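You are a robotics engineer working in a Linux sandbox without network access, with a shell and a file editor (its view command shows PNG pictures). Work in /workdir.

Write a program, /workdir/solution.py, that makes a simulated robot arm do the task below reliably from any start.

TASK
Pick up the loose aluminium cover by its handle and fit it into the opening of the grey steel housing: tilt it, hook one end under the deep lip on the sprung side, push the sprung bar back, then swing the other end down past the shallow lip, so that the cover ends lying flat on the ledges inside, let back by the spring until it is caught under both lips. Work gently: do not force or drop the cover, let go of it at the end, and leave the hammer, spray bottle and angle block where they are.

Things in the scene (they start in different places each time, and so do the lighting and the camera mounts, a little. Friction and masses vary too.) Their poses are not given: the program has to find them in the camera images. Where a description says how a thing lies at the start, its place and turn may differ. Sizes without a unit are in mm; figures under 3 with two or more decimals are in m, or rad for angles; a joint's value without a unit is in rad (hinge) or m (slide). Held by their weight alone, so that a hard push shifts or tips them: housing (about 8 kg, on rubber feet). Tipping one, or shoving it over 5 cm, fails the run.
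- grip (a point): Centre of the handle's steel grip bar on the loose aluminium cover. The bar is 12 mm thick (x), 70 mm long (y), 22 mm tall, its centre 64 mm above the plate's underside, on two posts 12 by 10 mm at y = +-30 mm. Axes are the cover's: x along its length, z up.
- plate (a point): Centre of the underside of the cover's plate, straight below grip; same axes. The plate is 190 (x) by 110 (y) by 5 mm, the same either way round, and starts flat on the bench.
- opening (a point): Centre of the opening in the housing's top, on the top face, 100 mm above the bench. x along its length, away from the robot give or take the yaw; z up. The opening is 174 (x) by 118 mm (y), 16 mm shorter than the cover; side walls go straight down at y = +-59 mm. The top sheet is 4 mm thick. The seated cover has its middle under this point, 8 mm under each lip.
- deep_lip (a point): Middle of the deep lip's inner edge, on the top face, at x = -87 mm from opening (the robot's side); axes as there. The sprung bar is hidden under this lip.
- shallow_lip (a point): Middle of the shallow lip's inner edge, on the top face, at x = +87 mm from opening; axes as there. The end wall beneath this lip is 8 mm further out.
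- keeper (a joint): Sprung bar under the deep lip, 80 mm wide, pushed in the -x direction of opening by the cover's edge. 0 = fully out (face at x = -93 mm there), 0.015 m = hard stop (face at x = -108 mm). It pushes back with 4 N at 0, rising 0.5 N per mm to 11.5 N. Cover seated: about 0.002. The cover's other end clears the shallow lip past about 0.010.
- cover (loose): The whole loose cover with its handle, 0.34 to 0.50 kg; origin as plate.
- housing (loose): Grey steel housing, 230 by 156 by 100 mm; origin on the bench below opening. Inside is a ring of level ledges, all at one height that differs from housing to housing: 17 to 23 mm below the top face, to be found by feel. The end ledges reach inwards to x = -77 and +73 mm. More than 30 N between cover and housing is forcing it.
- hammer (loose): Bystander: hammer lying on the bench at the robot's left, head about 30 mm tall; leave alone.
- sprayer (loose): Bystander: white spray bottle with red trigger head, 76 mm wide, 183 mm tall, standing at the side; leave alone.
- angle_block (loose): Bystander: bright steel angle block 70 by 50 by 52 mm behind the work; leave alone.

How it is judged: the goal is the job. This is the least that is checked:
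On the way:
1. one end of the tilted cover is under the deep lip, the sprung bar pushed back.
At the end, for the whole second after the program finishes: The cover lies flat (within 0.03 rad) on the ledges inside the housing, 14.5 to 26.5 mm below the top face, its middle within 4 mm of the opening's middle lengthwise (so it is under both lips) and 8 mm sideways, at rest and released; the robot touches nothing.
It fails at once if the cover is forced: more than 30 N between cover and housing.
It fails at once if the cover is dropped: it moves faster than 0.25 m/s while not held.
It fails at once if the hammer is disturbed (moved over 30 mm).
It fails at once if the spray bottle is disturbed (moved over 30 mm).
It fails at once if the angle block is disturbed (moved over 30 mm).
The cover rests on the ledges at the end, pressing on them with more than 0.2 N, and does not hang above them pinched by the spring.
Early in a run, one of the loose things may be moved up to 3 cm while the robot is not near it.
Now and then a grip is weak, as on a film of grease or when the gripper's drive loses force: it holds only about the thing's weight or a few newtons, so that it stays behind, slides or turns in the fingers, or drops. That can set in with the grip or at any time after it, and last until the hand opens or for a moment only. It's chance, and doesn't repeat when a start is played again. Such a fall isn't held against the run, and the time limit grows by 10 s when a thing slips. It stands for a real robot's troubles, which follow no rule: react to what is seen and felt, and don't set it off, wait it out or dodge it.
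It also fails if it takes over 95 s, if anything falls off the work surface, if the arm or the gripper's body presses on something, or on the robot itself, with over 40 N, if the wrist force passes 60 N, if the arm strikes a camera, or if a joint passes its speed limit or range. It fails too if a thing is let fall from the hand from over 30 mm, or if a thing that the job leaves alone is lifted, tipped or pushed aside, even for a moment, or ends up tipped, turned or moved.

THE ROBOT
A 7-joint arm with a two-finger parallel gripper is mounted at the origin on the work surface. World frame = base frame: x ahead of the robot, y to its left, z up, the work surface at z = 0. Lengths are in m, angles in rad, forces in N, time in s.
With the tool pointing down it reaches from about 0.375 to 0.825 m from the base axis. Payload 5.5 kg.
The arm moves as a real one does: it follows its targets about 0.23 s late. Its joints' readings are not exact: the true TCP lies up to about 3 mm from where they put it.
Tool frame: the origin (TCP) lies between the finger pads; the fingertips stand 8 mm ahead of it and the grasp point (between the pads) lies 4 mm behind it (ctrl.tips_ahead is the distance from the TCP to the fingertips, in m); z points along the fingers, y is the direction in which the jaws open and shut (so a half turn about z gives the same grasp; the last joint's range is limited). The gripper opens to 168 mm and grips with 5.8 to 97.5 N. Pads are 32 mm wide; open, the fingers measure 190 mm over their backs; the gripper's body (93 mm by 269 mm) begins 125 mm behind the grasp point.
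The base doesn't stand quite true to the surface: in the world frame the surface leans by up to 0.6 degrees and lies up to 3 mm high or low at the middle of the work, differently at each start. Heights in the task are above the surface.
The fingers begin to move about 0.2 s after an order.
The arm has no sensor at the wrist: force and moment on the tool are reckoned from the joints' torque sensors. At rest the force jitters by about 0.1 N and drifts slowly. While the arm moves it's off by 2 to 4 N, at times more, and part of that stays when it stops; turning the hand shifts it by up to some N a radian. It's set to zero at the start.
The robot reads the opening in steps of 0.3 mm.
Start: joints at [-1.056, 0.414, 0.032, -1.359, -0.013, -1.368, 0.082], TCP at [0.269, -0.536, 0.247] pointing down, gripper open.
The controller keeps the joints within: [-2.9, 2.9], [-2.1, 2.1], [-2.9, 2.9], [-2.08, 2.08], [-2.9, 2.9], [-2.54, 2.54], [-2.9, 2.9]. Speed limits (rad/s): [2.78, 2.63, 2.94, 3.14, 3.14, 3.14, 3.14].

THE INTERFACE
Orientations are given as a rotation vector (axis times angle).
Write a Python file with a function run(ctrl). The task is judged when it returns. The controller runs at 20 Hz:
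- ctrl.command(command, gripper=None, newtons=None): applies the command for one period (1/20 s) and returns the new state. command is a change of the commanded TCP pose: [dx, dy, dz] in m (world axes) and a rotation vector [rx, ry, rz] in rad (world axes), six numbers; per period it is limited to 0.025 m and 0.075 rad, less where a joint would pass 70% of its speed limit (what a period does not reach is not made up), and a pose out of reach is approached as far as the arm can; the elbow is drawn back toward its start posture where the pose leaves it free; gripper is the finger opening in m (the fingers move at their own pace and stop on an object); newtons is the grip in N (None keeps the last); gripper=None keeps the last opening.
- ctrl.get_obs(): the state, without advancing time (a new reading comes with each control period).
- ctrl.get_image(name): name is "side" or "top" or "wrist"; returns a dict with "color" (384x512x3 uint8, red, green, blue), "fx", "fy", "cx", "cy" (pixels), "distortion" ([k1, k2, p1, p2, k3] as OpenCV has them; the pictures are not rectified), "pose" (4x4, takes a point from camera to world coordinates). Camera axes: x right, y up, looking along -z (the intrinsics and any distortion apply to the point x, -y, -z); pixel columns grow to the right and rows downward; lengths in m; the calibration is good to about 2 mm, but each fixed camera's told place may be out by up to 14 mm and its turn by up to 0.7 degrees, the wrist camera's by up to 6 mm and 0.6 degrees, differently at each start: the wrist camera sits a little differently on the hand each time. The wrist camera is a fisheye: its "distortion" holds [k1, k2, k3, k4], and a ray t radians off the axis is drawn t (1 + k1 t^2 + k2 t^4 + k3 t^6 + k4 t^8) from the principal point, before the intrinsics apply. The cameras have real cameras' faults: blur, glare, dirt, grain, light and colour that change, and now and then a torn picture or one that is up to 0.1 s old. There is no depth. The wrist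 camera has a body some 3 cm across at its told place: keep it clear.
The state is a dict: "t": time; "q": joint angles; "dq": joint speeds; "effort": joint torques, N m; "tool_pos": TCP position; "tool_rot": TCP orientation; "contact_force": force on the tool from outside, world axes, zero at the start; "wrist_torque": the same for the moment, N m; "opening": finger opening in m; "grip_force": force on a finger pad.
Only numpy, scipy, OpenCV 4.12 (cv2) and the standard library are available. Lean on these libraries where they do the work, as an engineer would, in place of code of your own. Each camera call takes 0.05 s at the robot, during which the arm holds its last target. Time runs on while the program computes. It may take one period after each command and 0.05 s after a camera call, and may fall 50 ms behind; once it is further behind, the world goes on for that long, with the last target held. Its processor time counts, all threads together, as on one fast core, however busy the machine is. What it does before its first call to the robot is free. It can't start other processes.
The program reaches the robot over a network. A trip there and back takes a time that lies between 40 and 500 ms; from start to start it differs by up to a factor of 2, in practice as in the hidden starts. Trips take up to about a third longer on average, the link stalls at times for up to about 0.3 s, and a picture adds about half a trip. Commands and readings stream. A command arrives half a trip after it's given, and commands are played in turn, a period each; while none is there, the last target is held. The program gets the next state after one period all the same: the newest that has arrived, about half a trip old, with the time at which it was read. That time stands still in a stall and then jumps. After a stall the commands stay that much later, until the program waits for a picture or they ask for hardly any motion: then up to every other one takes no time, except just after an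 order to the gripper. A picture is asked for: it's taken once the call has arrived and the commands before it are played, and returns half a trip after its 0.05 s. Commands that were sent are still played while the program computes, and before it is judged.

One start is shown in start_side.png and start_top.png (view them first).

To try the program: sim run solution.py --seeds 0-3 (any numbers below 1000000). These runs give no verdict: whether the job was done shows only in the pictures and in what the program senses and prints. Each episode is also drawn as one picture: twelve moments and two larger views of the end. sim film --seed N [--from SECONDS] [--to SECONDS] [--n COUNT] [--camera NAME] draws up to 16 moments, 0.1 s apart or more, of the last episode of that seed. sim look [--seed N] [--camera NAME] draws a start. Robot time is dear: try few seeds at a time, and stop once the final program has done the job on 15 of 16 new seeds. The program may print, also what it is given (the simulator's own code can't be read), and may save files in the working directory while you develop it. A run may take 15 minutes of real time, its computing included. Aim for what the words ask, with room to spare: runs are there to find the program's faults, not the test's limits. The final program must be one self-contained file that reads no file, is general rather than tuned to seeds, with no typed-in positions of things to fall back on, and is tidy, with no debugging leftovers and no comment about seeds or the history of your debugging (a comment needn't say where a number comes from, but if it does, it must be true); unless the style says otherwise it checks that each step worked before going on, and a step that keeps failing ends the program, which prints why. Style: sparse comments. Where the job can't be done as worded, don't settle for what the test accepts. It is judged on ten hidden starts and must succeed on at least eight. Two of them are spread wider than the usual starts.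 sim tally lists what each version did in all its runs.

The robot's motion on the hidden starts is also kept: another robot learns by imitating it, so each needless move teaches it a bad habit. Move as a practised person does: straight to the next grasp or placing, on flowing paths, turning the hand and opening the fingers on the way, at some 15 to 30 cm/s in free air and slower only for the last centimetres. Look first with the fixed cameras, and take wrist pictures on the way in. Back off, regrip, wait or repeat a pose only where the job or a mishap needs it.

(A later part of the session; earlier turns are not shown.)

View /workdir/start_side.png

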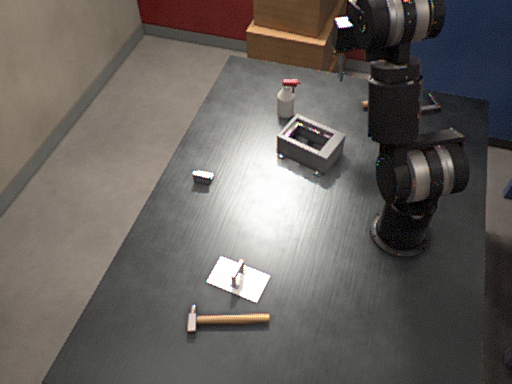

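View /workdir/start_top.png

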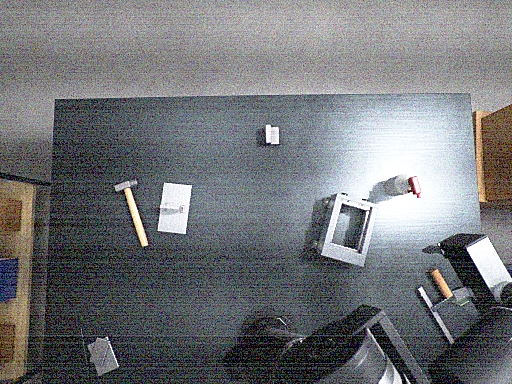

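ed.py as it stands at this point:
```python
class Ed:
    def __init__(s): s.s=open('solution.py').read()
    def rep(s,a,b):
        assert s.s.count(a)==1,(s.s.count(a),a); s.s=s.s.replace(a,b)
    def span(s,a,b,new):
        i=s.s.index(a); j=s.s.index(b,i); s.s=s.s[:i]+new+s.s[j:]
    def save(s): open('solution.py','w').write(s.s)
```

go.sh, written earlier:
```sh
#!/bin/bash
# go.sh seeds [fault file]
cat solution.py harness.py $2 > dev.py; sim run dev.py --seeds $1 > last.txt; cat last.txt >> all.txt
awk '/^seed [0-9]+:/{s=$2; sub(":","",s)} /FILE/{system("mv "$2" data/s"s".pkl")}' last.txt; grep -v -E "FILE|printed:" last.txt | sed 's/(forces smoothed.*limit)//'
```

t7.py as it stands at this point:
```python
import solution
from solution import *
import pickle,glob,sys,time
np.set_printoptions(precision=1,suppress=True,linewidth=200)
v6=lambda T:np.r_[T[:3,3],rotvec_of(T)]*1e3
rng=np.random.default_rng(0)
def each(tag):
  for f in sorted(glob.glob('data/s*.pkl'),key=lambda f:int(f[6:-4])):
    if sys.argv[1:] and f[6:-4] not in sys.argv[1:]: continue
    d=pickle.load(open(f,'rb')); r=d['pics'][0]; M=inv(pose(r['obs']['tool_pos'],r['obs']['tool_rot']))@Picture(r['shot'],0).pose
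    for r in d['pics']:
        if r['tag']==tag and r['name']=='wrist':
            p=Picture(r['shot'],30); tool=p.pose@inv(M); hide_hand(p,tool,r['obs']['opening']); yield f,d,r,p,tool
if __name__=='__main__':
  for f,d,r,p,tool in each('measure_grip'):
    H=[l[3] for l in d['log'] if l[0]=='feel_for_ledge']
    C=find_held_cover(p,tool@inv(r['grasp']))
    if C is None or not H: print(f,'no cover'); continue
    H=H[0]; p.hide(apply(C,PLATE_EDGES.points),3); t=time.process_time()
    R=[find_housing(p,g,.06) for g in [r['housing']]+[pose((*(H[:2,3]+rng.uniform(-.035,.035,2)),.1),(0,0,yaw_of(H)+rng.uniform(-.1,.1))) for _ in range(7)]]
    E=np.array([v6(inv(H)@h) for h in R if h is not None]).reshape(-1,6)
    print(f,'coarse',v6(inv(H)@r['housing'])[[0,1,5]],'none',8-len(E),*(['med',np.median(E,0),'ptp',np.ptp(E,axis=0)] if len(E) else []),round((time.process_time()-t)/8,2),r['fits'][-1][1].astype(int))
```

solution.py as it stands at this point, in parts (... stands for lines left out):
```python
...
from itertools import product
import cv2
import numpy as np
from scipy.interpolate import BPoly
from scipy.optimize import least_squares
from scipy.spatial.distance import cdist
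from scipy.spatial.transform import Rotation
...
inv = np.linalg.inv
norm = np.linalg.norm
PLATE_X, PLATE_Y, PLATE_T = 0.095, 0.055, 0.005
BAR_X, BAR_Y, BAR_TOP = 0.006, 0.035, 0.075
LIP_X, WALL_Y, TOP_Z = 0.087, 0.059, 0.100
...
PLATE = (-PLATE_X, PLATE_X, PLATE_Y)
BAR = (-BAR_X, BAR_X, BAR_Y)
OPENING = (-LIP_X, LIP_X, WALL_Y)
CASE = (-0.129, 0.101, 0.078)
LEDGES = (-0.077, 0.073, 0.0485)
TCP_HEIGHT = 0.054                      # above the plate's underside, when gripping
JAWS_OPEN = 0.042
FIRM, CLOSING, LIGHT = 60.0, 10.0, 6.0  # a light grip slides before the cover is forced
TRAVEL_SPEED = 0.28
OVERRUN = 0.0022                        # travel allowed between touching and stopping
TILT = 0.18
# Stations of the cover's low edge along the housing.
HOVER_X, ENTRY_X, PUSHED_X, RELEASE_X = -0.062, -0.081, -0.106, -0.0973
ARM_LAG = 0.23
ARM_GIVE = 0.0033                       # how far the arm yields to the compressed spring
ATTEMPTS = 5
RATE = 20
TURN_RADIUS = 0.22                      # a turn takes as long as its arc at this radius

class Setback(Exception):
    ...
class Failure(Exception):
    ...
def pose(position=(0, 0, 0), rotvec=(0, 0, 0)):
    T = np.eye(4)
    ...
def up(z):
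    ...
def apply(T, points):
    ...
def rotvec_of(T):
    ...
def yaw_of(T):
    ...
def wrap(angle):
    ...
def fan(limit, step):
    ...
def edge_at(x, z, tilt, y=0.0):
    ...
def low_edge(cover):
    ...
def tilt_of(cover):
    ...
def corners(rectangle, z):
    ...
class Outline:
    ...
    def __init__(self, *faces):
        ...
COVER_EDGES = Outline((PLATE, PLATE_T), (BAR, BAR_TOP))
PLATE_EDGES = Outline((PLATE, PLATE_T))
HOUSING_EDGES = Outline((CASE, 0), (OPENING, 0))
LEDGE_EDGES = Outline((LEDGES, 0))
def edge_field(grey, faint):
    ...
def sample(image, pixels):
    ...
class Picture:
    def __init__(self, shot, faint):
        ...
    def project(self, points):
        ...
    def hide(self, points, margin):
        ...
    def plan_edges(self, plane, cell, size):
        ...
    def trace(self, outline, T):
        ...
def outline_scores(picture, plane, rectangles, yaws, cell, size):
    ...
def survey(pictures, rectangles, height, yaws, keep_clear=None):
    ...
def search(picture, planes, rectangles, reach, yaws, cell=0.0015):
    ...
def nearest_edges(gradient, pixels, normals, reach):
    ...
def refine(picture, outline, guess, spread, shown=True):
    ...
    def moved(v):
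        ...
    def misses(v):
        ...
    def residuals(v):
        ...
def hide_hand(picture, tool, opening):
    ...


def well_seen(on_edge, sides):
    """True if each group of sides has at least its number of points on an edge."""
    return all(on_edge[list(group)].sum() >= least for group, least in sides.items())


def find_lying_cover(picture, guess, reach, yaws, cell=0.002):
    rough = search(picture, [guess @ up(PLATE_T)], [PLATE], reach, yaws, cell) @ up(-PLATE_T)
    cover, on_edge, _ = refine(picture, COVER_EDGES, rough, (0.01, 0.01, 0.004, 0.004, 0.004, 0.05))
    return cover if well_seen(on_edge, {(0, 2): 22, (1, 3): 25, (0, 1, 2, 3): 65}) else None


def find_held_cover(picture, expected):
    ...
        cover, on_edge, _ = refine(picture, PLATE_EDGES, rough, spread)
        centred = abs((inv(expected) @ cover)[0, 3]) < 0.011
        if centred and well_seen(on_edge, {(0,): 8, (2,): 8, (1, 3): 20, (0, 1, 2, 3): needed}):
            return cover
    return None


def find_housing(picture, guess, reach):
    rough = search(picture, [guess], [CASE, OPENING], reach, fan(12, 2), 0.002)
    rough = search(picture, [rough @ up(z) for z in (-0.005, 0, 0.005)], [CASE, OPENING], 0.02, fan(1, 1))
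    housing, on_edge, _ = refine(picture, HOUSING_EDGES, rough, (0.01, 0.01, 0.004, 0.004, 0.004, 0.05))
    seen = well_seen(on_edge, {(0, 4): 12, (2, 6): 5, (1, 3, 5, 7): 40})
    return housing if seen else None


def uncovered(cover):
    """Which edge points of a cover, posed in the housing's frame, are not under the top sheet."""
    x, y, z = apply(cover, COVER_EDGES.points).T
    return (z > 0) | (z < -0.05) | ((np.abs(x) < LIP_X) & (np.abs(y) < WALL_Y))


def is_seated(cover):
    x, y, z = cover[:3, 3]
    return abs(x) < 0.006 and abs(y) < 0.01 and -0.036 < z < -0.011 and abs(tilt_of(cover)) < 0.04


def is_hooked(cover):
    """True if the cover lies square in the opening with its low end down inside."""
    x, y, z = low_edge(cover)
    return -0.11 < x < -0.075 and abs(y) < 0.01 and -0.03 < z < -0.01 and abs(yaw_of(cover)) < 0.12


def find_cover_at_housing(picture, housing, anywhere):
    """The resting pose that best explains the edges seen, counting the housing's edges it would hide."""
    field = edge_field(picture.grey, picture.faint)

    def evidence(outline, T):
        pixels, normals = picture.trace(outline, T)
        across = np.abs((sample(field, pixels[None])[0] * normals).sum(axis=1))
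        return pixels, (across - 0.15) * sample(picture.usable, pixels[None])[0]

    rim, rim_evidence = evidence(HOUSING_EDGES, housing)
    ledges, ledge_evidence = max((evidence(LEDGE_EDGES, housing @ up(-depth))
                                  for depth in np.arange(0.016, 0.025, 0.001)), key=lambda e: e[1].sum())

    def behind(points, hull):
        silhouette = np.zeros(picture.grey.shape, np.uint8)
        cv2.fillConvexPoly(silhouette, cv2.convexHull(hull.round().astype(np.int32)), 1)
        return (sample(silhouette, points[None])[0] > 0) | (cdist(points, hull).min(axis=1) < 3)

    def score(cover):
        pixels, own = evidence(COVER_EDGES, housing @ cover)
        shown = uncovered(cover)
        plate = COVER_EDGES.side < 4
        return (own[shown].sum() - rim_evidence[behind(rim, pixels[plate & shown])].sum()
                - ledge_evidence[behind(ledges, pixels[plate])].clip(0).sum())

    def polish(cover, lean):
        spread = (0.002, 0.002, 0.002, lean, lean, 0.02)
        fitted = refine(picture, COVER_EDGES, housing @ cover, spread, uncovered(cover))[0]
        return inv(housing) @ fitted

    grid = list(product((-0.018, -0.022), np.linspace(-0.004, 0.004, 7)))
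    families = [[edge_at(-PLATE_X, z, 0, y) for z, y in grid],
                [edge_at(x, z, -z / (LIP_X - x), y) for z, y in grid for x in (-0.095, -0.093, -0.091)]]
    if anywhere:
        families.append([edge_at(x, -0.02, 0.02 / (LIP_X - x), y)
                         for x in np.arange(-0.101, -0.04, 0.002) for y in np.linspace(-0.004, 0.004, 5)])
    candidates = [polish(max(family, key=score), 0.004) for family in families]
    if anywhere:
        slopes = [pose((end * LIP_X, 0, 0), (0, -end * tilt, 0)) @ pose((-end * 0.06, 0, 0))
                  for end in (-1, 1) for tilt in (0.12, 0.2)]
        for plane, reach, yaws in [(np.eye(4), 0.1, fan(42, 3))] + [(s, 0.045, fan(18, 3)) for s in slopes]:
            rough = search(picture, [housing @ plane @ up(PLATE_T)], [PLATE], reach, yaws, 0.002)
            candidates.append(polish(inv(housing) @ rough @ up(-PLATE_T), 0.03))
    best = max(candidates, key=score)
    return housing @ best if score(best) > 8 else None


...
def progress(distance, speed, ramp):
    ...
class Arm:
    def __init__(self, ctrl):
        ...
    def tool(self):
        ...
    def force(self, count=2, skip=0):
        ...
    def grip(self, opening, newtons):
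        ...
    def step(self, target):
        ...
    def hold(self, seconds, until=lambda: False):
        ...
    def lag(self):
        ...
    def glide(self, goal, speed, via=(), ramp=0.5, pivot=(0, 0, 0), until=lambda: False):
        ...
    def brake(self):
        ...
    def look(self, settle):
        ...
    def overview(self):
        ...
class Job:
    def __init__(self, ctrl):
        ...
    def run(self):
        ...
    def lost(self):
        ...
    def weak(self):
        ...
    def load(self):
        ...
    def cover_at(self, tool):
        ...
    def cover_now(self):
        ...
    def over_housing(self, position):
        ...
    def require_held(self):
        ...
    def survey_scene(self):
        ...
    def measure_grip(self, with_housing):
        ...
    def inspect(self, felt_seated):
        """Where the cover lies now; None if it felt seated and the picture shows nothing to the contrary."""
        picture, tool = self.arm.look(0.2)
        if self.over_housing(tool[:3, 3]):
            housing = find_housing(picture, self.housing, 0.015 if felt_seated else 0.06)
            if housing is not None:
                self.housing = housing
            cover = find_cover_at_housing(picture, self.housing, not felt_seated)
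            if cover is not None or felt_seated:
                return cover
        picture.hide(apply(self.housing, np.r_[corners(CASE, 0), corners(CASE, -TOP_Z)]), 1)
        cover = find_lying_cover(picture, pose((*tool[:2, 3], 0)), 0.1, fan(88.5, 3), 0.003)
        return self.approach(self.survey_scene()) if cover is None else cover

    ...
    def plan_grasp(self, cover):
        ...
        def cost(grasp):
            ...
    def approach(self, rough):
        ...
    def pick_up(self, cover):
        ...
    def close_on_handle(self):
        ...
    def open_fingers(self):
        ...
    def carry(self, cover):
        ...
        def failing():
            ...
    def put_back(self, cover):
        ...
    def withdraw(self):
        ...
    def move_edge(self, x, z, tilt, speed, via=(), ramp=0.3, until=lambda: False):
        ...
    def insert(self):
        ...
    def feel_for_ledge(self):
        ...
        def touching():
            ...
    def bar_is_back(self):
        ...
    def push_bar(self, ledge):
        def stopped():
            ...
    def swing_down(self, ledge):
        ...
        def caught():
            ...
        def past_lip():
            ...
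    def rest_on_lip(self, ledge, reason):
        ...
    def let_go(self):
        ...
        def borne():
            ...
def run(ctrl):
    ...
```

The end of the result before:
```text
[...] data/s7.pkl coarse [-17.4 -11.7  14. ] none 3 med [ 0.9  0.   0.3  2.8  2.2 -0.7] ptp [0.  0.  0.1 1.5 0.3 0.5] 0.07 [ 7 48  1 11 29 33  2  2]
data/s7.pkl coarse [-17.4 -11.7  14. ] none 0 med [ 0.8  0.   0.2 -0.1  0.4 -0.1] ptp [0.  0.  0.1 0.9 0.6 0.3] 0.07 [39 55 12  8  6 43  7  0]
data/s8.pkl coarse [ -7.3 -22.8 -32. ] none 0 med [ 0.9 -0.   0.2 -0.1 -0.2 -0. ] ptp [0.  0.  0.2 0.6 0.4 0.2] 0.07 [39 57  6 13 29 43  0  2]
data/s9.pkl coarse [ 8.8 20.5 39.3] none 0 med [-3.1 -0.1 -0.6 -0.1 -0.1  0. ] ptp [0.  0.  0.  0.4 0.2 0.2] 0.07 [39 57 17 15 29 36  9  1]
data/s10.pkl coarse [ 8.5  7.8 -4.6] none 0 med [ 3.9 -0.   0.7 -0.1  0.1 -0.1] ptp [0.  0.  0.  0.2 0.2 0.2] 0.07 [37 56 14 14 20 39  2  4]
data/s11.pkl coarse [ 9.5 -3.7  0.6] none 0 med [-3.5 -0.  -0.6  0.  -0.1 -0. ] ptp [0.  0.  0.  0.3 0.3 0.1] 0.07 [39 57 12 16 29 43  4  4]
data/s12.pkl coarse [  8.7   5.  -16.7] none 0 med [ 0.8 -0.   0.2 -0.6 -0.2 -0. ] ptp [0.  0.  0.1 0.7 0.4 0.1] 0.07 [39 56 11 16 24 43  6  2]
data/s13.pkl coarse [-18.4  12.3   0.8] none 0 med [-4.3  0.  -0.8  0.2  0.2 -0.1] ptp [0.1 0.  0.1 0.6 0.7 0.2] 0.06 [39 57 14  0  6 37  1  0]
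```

```bash
cd /workdir; python3 - <<'E'
from ed import *
e=Ed()
e.span("def find_housing","def uncovered",'''def find_housing(picture, guess, reach):
    """A lip and an outer end look alike, so the match is also tried shifted by each lip's width."""
    def fit(rough):
        return refine(picture, HOUSING_EDGES, rough, (0.01, 0.01, 0.004, 0.004, 0.004, 0.05))

    def merit(result):
        _, on_edge, visible = result
        return np.sum(np.sqrt(visible) * (on_edge / np.maximum(visible, 1) - 0.3))

    rough = search(picture, [guess], [CASE, OPENING], reach, fan(12, 2), 0.002)
    heights = [rough @ up(z) for z in (-0.005, 0, 0.005)]
    rough = search(picture, heights, [CASE, OPENING], min(reach, 0.025), fan(1, 1))
    shifts = [way * width for width in (CASE[0] + LIP_X, CASE[1] - LIP_X) for way in (-1, 1)]
    housing, on_edge, visible = max((fit(rough @ pose((x, 0, 0))) for x in [0] + shifts), key=merit)
    needed = {(0, 4): 14, (2, 6): max(5, 0.35 * visible[[2, 6]].sum()), (1, 3, 5, 7): 40}
    return housing if well_seen(on_edge, needed) else None


''')
e.rep("= -0.062, -0.081","= -0.056, -0.081")
e.save()
E
cat >> harness.py <<'E'
refine=_refine
def _w(name,o):
    f=globals()[name]
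    def g(*a,**k):
        r=f(*a,**k)
        if r is None: print('  (%s: none)'%name)
        else: _D['pics'][-1]['fits'].append((apply(r,o.points),np.zeros(1)))
        return r
    globals()[name]=g
for _n,_o in(('find_housing',HOUSING_EDGES),('find_held_cover',PLATE_EDGES),('find_lying_cover',COVER_EDGES),('find_cover_at_housing',COVER_EDGES)): _w(_n,_o)
E
python3 t7.py | cut -c1-150; ./go.sh 14-19; python3 show.py f 14 15 16 17
```

View /workdir/p.png

```text
data/s0.pkl coarse [-7.3  6.2  2. ] none 0 med [-1.  -0.  -0.2  0.1 -0.2  0.1] ptp [0.  0.  0.  0.1 0.2 0.1] 0.14 [35 57 13  1 29 39  8  0]
data/s1.pkl coarse [-7.6  6.4  0.7] none 0 med [ 3.7 -0.   0.7 -0.3 -0.1 -0.1] ptp [0.  0.  0.1 0.5 0.4 0.2] 0.14 [26 57 13  8 29 39  8  0]
data/s2.pkl coarse [  9.9 -14.4 -33.1] none 8 0.13 [39 52  0 17 29 43  0  5]
data/s2.pkl coarse [  9.9 -14.4 -33.1] none 0 med [-2.1  0.1 -0.4  0.1 -0.1 -0. ] ptp [0.  0.  0.1 0.5 0.4 0.3] 0.14 [39 57  8 16 29 43  3  5]
data/s3.pkl coarse [  4.2  -9.9 -52.9] none 0 med [ 0.  -0.   0.  -0.9  0.4 -0.1] ptp [0.  0.  0.1 1.1 0.7 0.2] 0.14 [39 42  5 16 29 42  0  4]
data/s4.pkl coarse [ -9.8   5.2 -37. ] none 0 med [-0.7  0.  -0.1  0.   0.   0.2] ptp [0.  0.  0.1 0.5 0.6 0.3] 0.14 [39 54 12 11 29 43  6  0]
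data/s5.pkl coarse [  1.7   5.5 -11.1] none 0 med [-2.1  0.  -0.4  0.  -0.   0.1] ptp [0.  0.  0.1 0.5 0.5 0.3] 0.14 [34 57 12  9 29 42  0  3]
data/s6.pkl coarse [ 3.7 -5.3 -0. ] none 0 med [-2.1 -0.  -0.4  0.1  0.   0.1] ptp [0.  0.  0.1 0.9 0.5 0.5] 0.15 [39 57 10 14 29 39  5  4]
data/s7.pkl coarse [-17.4 -11.7  14. ] none 0 med [ 0.9  0.   0.3  2.6  2.2 -0.7] ptp [0.  0.  0.1 1.5 0.3 0.5] 0.15 [ 7 48  1 11 29 33  2  2]
data/s7.pkl coarse [-17.4 -11.7  14. ] none 0 med [ 0.8  0.   0.2 -0.1  0.4 -0.1] ptp [0.  0.  0.1 0.9 0.6 0.3] 0.15 [39 55 12  8  6 43  7  0]
data/s8.pkl coarse [ -7.3 -22.8 -32. ] none 0 med [ 0.9 -0.   0.2 -0.1 -0.2 -0. ] ptp [0.  0.  0.2 0.6 0.4 0.2] 0.14 [39 57  6 13 29 43  0  2]
data/s9.pkl coarse [ 8.8 20.5 39.3] none 0 med [-3.1 -0.1 -0.6 -0.1 -0.1  0. ] ptp [0.  0.  0.  0.4 0.2 0.2] 0.14 [39 57 17 15 29 36  9  1]
data/s10.pkl coarse [ 8.5  7.8 -4.6] none 0 med [ 3.9 -0.   0.7 -0.1  0.1 -0.1] ptp [0.  0.  0.  0.2 0.2 0.2] 0.14 [37 56 14 14 20 39  2  4]
data/s11.pkl coarse [ 9.5 -3.7  0.6] none 0 med [-3.5 -0.  -0.6  0.  -0.1 -0. ] ptp [0.  0.  0.  0.3 0.3 0.1] 0.13 [39 57 12 16 29 43  4  4]
data/s12.pkl coarse [  8.7   5.  -16.7] none 0 med [ 0.8 -0.   0.2 -0.6 -0.2 -0. ] ptp [0.  0.  0.1 0.7 0.4 0.1] 0.13 [39 56 11 16 24 43  6  2]
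data/s13.pkl coarse [-18.4  12.3   0.8] none 0 med [-4.3  0.  -0.8  0.2  0.2 -0.1] ptp [0.1 0.  0.1 0.6 0.7 0.2] 0.14 [39 57 14  0  6 37  1  0]
seed 14: ran (24.76 s, 0.73 s of it while the program computed)
  peaks : {'wrist_N': 10.86, 'joint_speed': 0.26}
      9.8 measure_grip held [-0.   0.3 -1.6  5.7 -1.3  0.1] H [585.  137.3  97.6  -3.   -4.9 219.6]
      14.2 feel_for_ledge edge [-80.7  -0.4 -20.3] tilt 0.181 load [2.  0.8 2.6] grip 60 11.6
      15.9 push_bar edge [-104.5   -0.2  -17.8] tilt 0.185 load [10.8 -0.5  3.2] grip 60 11.6
      18.1 swing_down edge [-105.9    0.4  -17.5] tilt 0.033 load [10.2 -2.4  2.6] grip 60 11.6
      21.4 let_go edge [-97.    0.  -27.7] tilt -0.001 load [1.8 0.3 3.9] grip 0 22.4
      (find_cover_at_housing: none)
    The cover is seated by feel; the picture was too poor to confirm it.
      peak {'feel_for_ledge': 4, 'push_bar': 11, 'swing_down': 13, 'insert': 12, 'let_go': 9}
seed 15: ran (21.79 s, 0.59 s of it while the program computed)
  peaks : {'wrist_N': 12.4, 'joint_speed': 0.28}
      9.8 measure_grip held [ 0.   1.1 -1.1  9.3  0.5 -1.1] H [ 464.3 -237.    95.9   14.2    2.7 -270.7]
      12.9 feel_for_ledge edge [-79.8  -0.1 -17.3] tilt 0.181 load [ 2.8 -1.   6.3] grip 60 11.6
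      14.5 push_bar edge [-104.1   -0.5  -15.1] tilt 0.182 load [11.3  0.4  1.3] grip 60 11.6
      16.5 swing_down edge [-106.1   -0.8  -14.9] tilt 0.035 load [10.2 -2.8 -0.2] grip 60 11.6
      18.7 let_go edge [-97.3  -1.3 -19.2] tilt 0.001 load [ 1.6 -0.6  6.2] grip 0 22.4
      20.3 inspect [  1.2  -0.7 -14.1  -1.7   0.4  -3.2]
    The cover is seated.
      peak {'feel_for_ledge': 8, 'push_bar': 15, 'swing_down': 13, 'insert': 12, 'let_go': 17}
seed 16: ran (22.35 s, 0.77 s of it while the program computed)
  peaks : {'wrist_N': 15.11, 'joint_speed': 0.3}
      9.1 measure_grip held [ 0.  -0.1 -2.3 -6.  -0.6 -0.5] H [557.3  75.7 104.3   1.2  -9.5 -88.9]
      12.8 feel_for_ledge edge [-80.2  -0.3 -18.7] tilt 0.181 load [0.2 1.1 3.9] grip 60 11.6
      14.4 push_bar edge [-104.5    0.5  -16.5] tilt 0.181 load [11.  -1.2  0.5] grip 60 11.6
      16.5 swing_down edge [-105.9   -0.4  -16. ] tilt 0.032 load [10.6  1.2 -0.1] grip 60 11.6
      19.1 let_go edge [-97.1   0.8 -22. ] tilt 0.002 load [2.1 0.1 7.8] grip 1 18.0
      (find_cover_at_housing: none)
    The cover is seated by feel; the picture was too poor to confirm it.
      peak {'feel_for_ledge': 5, 'push_bar': 12, 'swing_down': 12, 'insert': 11, 'let_go': 17}
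seed 17: ran (24.82 s, 0.66 s of it while the program computed)
  peaks : {'wrist_N': 12.57, 'joint_speed': 0.27}
      10.4 measure_grip held [ 0.   1.5 -2.   9.1  2.2 -6.1] H [ 582.1 -269.7  100.2    5.4    2.4  -82.2]
      15.0 feel_for_ledge edge [-81.3  -0.5 -23.3] tilt 0.181 load [ 1.3 -0.4  2.6] grip 60 11.6
      16.8 push_bar edge [-104.5    0.3  -21. ] tilt 0.184 load [11.9  1.   1.6] grip 60 11.6
      18.9 swing_down edge [-106.5   -2.8  -20.5] tilt 0.033 load [9.8 0.5 1.2] grip 60 11.6
      21.5 let_go edge [-96.8  -1.7 -26.5] tilt 0.003 load [1.3 0.5 3.5] grip 0 21.0
      23.2 inspect [  1.   -0.7 -17.6  -3.5  -0.3   1.4]
    The cover is seated.
      peak {'feel_for_ledge': 4, 'push_bar': 12, 'swing_down': 14, 'insert': 10, 'let_go': 14}
seed 18: ran (22.22 s, 0.58 s of it while the program computed)
  peaks : {'wrist_N': 18.62, 'joint_speed': 0.27}
      9.1 measure_grip held [-0.  -0.  -2.   4.1  0.3 -3.2] H [ 586.3  187.1  104.     4.    -3.7 -252.6]
      13.3 feel_for_ledge edge [-81.2  -0.2 -22.8] tilt 0.181 load [-0.8  1.   5.6] grip 60 11.6
      14.8 push_bar edge [-105.    -0.9  -20.8] tilt 0.179 load [9.6 0.3 0.7] grip 60 11.6
      16.8 swing_down edge [-106.    -0.5  -20. ] tilt 0.031 load [ 8.6 -0.4  1.3] grip 60 11.6
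      19.1 let_go edge [-97.6  -0.3 -24.4] tilt 0.001 load [1.3 1.9 7.6] grip 0 18.0
      20.7 inspect [  0.1   0.2 -25.5  -1.4   0.8  -2.3]
    The cover is seated.
      peak {'feel_for_ledge': 6, 'push_bar': 14, 'swing_down': 11, 'insert': 9, 'let_go': 10}
seed 19: ran (23.06 s, 0.54 s of it while the program computed)
  peaks : {'wrist_N': 19.52, 'joint_speed': 0.27}
      9.5 measure_grip held [ 0.   0.8 -2.3 -0.9 -0.3 -6.9] H [ 525.5  233.8   99.     3.5   -7.1 -269.6]
      13.9 feel_for_ledge edge [-80.3  -0.2 -19.2] tilt 0.181 load [1.7 0.7 7. ] grip 60 11.6
      15.5 push_bar edge [-104.3   -0.5  -17.1] tilt 0.178 load [12.4  1.4  2.4] grip 60 11.6
      17.6 swing_down edge [-106.    -0.7  -16.5] tilt 0.030 load [ 8.8 -0.1  0. ] grip 60 11.6
      19.9 let_go edge [-97.4  -0.8 -20.3] tilt 0.001 load [ 1.4 -1.  10.9] grip 0 18.0
      (find_cover_at_housing: none)
    The cover is seated by feel; the picture was too poor to confirm it.
      peak {'feel_for_ledge': 8, 'push_bar': 14, 'swing_down': 16, 'insert': 10, 'let_go': 17}
seed 14 drawn, picture: /workdir/pics/film_38_14.png
seed 15 drawn, picture: /workdir/pics/film_38_15.png
seed 16 drawn, picture: /workdir/pics/film_38_16.png
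seed 17 drawn, picture: /workdir/pics/film_38_17.png
seed 18 drawn, picture: /workdir/pics/film_38_18.png
seed 19 drawn, picture: /workdir/pics/film_38_19.png
6 run
```

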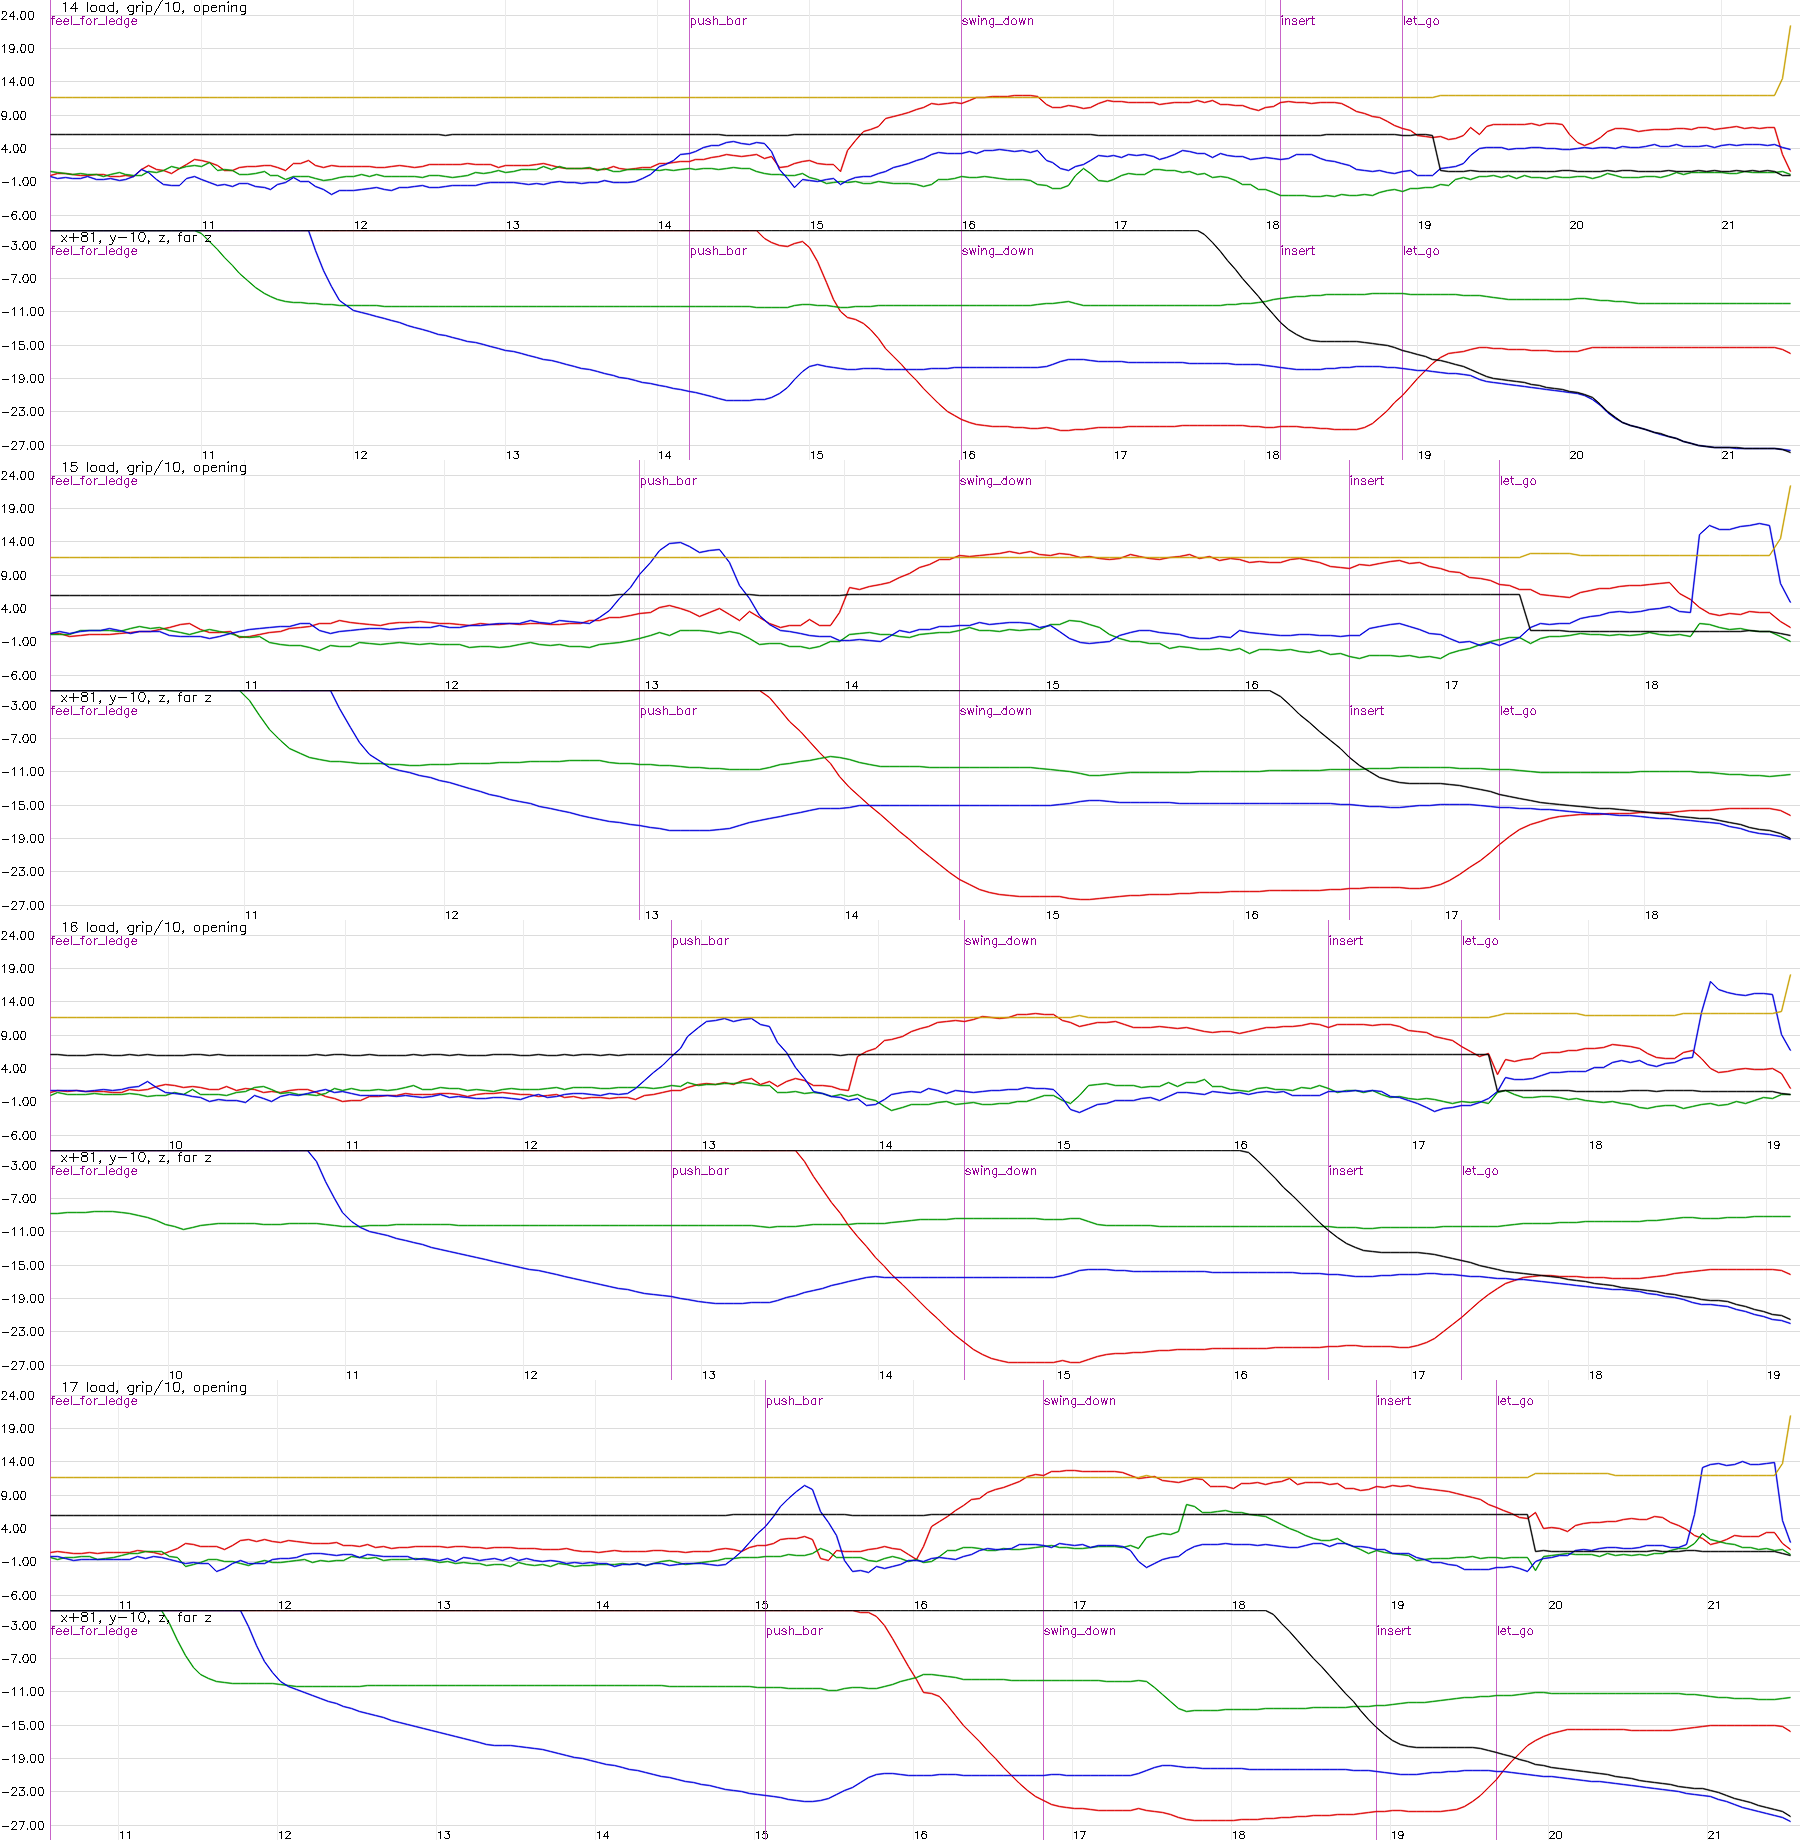

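```bash
cd /workdir; python3 show.py p 14 16 19 17; cat > t8.py <<'E'
from t7 import *
src=open('solution.py').read().replace("    best = max(candidates, key=score)\n","    best = max(candidates, key=score);print([round(float(score(c))) for c in candidates],round(float(ledge_evidence.clip(0).sum())),np.bincount(LEDGE_EDGES.side,ledge_evidence).round(),end=' ')\n")
G={}; exec(src,G)
for f,d,r,p,tool in each('inspect'):
    if norm(tool[:2,3]-r['housing'][:2,3])>.17: continue
    H=find_housing(p,r['housing'],.06); print(f,H is not None,end=' '); H=r['housing'] if H is None else H
    c=G['find_cover_at_housing'](p,H,True); print(None if c is None else v6(inv(H)@c))
r=d['pics'][0]; M=inv(pose(r['obs']['tool_pos'],r['obs']['tool_rot']))@Picture(r['shot'],0).pose
for f in glob.glob('data/e_*'):
    d=pickle.load(open(f,'rb')); tag,_,shot,o,cmd=d['pics'][3]
    p=Picture(shot,30); hide_hand(p,p.pose@inv(M),o['opening']); H=find_housing(p,d['H'],.06); print('empty',G['find_cover_at_housing'](p,H,True) is None)
E
python3 t8.py
```

View /workdir/o.png

```text
data/s0.pkl True [34, 24, 26, 15, 5, 4, 22, -36] 0 [-3. -5. -4. -2.] [  0.6   0.5 -20.4   1.    1.4  -1.9]
data/s1.pkl True [27, 3, 12, 6, -8, -13, -40, -45] 18 [9. 4. 1. 3.] [  0.2   1.  -26.6  -1.8   0.6  -4.7]
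data/s2.pkl True [36, 4, 13, 19, 1, 10, -15, -17] 7 [ 4. -2. -1.  3.] [ -0.1   0.5 -21.8  -1.9   1.3  -1.8]
data/s3.pkl True [18, -19, -5, -20, 1, -1, -34, -29] 11 [ 5.  1. -3.  3.] [ -0.9  -0.  -25.7  -8.3   0.4  -0.1]
data/s4.pkl True [11, -12, -11, -3, 1, -1, -17, -8] 15 [12. -2. -0.  0.] [ -0.6  -0.3 -25.1  -5.1   0.8  -0.6]
data/s5.pkl True [37, 21, 41, 27, 11, 35, -7, -18] 8 [-2.  7.  0. -2.] [   7.5   -0.   -16.8    4.3 -104.4   -6.7]
data/s6.pkl True [31, 8, 7, -6, -2, -4, -13, -10] 9 [ 6. -1. -1.  1.] [ -0.2  -1.  -28.2  -5.3   1.1  -0.3]
data/s7.pkl True [38, 6, 22, -4, -4, 2, 12, -45] 10 [ 3.  3.  2. -0.] [ -0.9   0.2 -23.7  -4.5  -0.   -2.4]
data/s8.pkl True [27, 10, 16, 14, 0, 2, 6, 19] 13 [11. -0. -2.  0.] [  1.1   2.2 -16.1   2.    1.6   7.2]
data/s9.pkl True [8, -13, 1, -9, 3, 20, -27, -37] 10 [-1.  6.  2. -1.] [ 11.2   0.6 -22.7 -35.9 195.7   4.5]
data/s10.pkl True [28, -4, 24, 6, 1, 13, -2, -5] 3 [ 1. -0. -1.  0.] [  0.1  -0.5 -20.   -2.8   1.8  -1.8]
data/s11.pkl True [37, 15, 17, 25, 1, 4, -3, -9] 12 [ 8. -2. -2.  1.] [ -0.6   2.1 -26.5  -1.7   1.1   7.8]
data/s12.pkl True [14, -17, -6, -5, 4, 2, -13, -47] 11 [ 3.  6. -2.  0.] [  1.3  -1.5 -15.1  -0.7   2.2  18.5]
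data/s13.pkl True [26, -12, 8, 7, 8, 10, -15, -5] 9 [ 2.  7. -1. -2.] [  0.4  -0.1 -21.8  -0.2   1.2  -2.8]
data/s14.pkl True [3, -13, 4, -7, -17, -11, -13, -12] 21 [ 3. 17. -3.  0.] None
data/s15.pkl True [27, -2, 15, 5, -6, 22, -13, -9] 3 [ 3. -2. -2. -1.] [  1.2  -0.7 -14.1  -1.7   0.4  -3.2]
data/s16.pkl True [-10, -19, -13, -17, -10, 17, -10, -11] 19 [ 1. 17. -1.  0.] [ 10.6   6.9 -19.5 -30.  194.2  14.3]
data/s17.pkl True [14, -8, -7, -41, 2, 12, -19, -36] 7 [-1. -0.  0.  5.] [  1.   -0.7 -17.6  -3.5  -0.3   1.4]
data/s18.pkl True [16, -8, -8, -28, 1, 2, -21, -19] 9 [ 5.  1. -1.  2.] [  0.1   0.2 -25.5  -1.4   0.8  -2.3]
data/s19.pkl True [-13, -21, -23, -16, -10, -9, -27, -58] 21 [ 3. 17. -0. -0.] None
[-32, -64, -33, -75, -35, -39, -68, -82] 55 [12. 24. 11. 10.] empty True
[-36, -58, -38, -58, -49, -43, -67, -49] 59 [11. 26. 15.  7.] empty True
[-40, -51, -45, -33, -32, -29, -36, -38] 48 [11. 16. 10. 11.] empty True
[-45, -57, -41, -50, -48, -42, -57, -57] 61 [10. 25. 15. 11.] empty True
```

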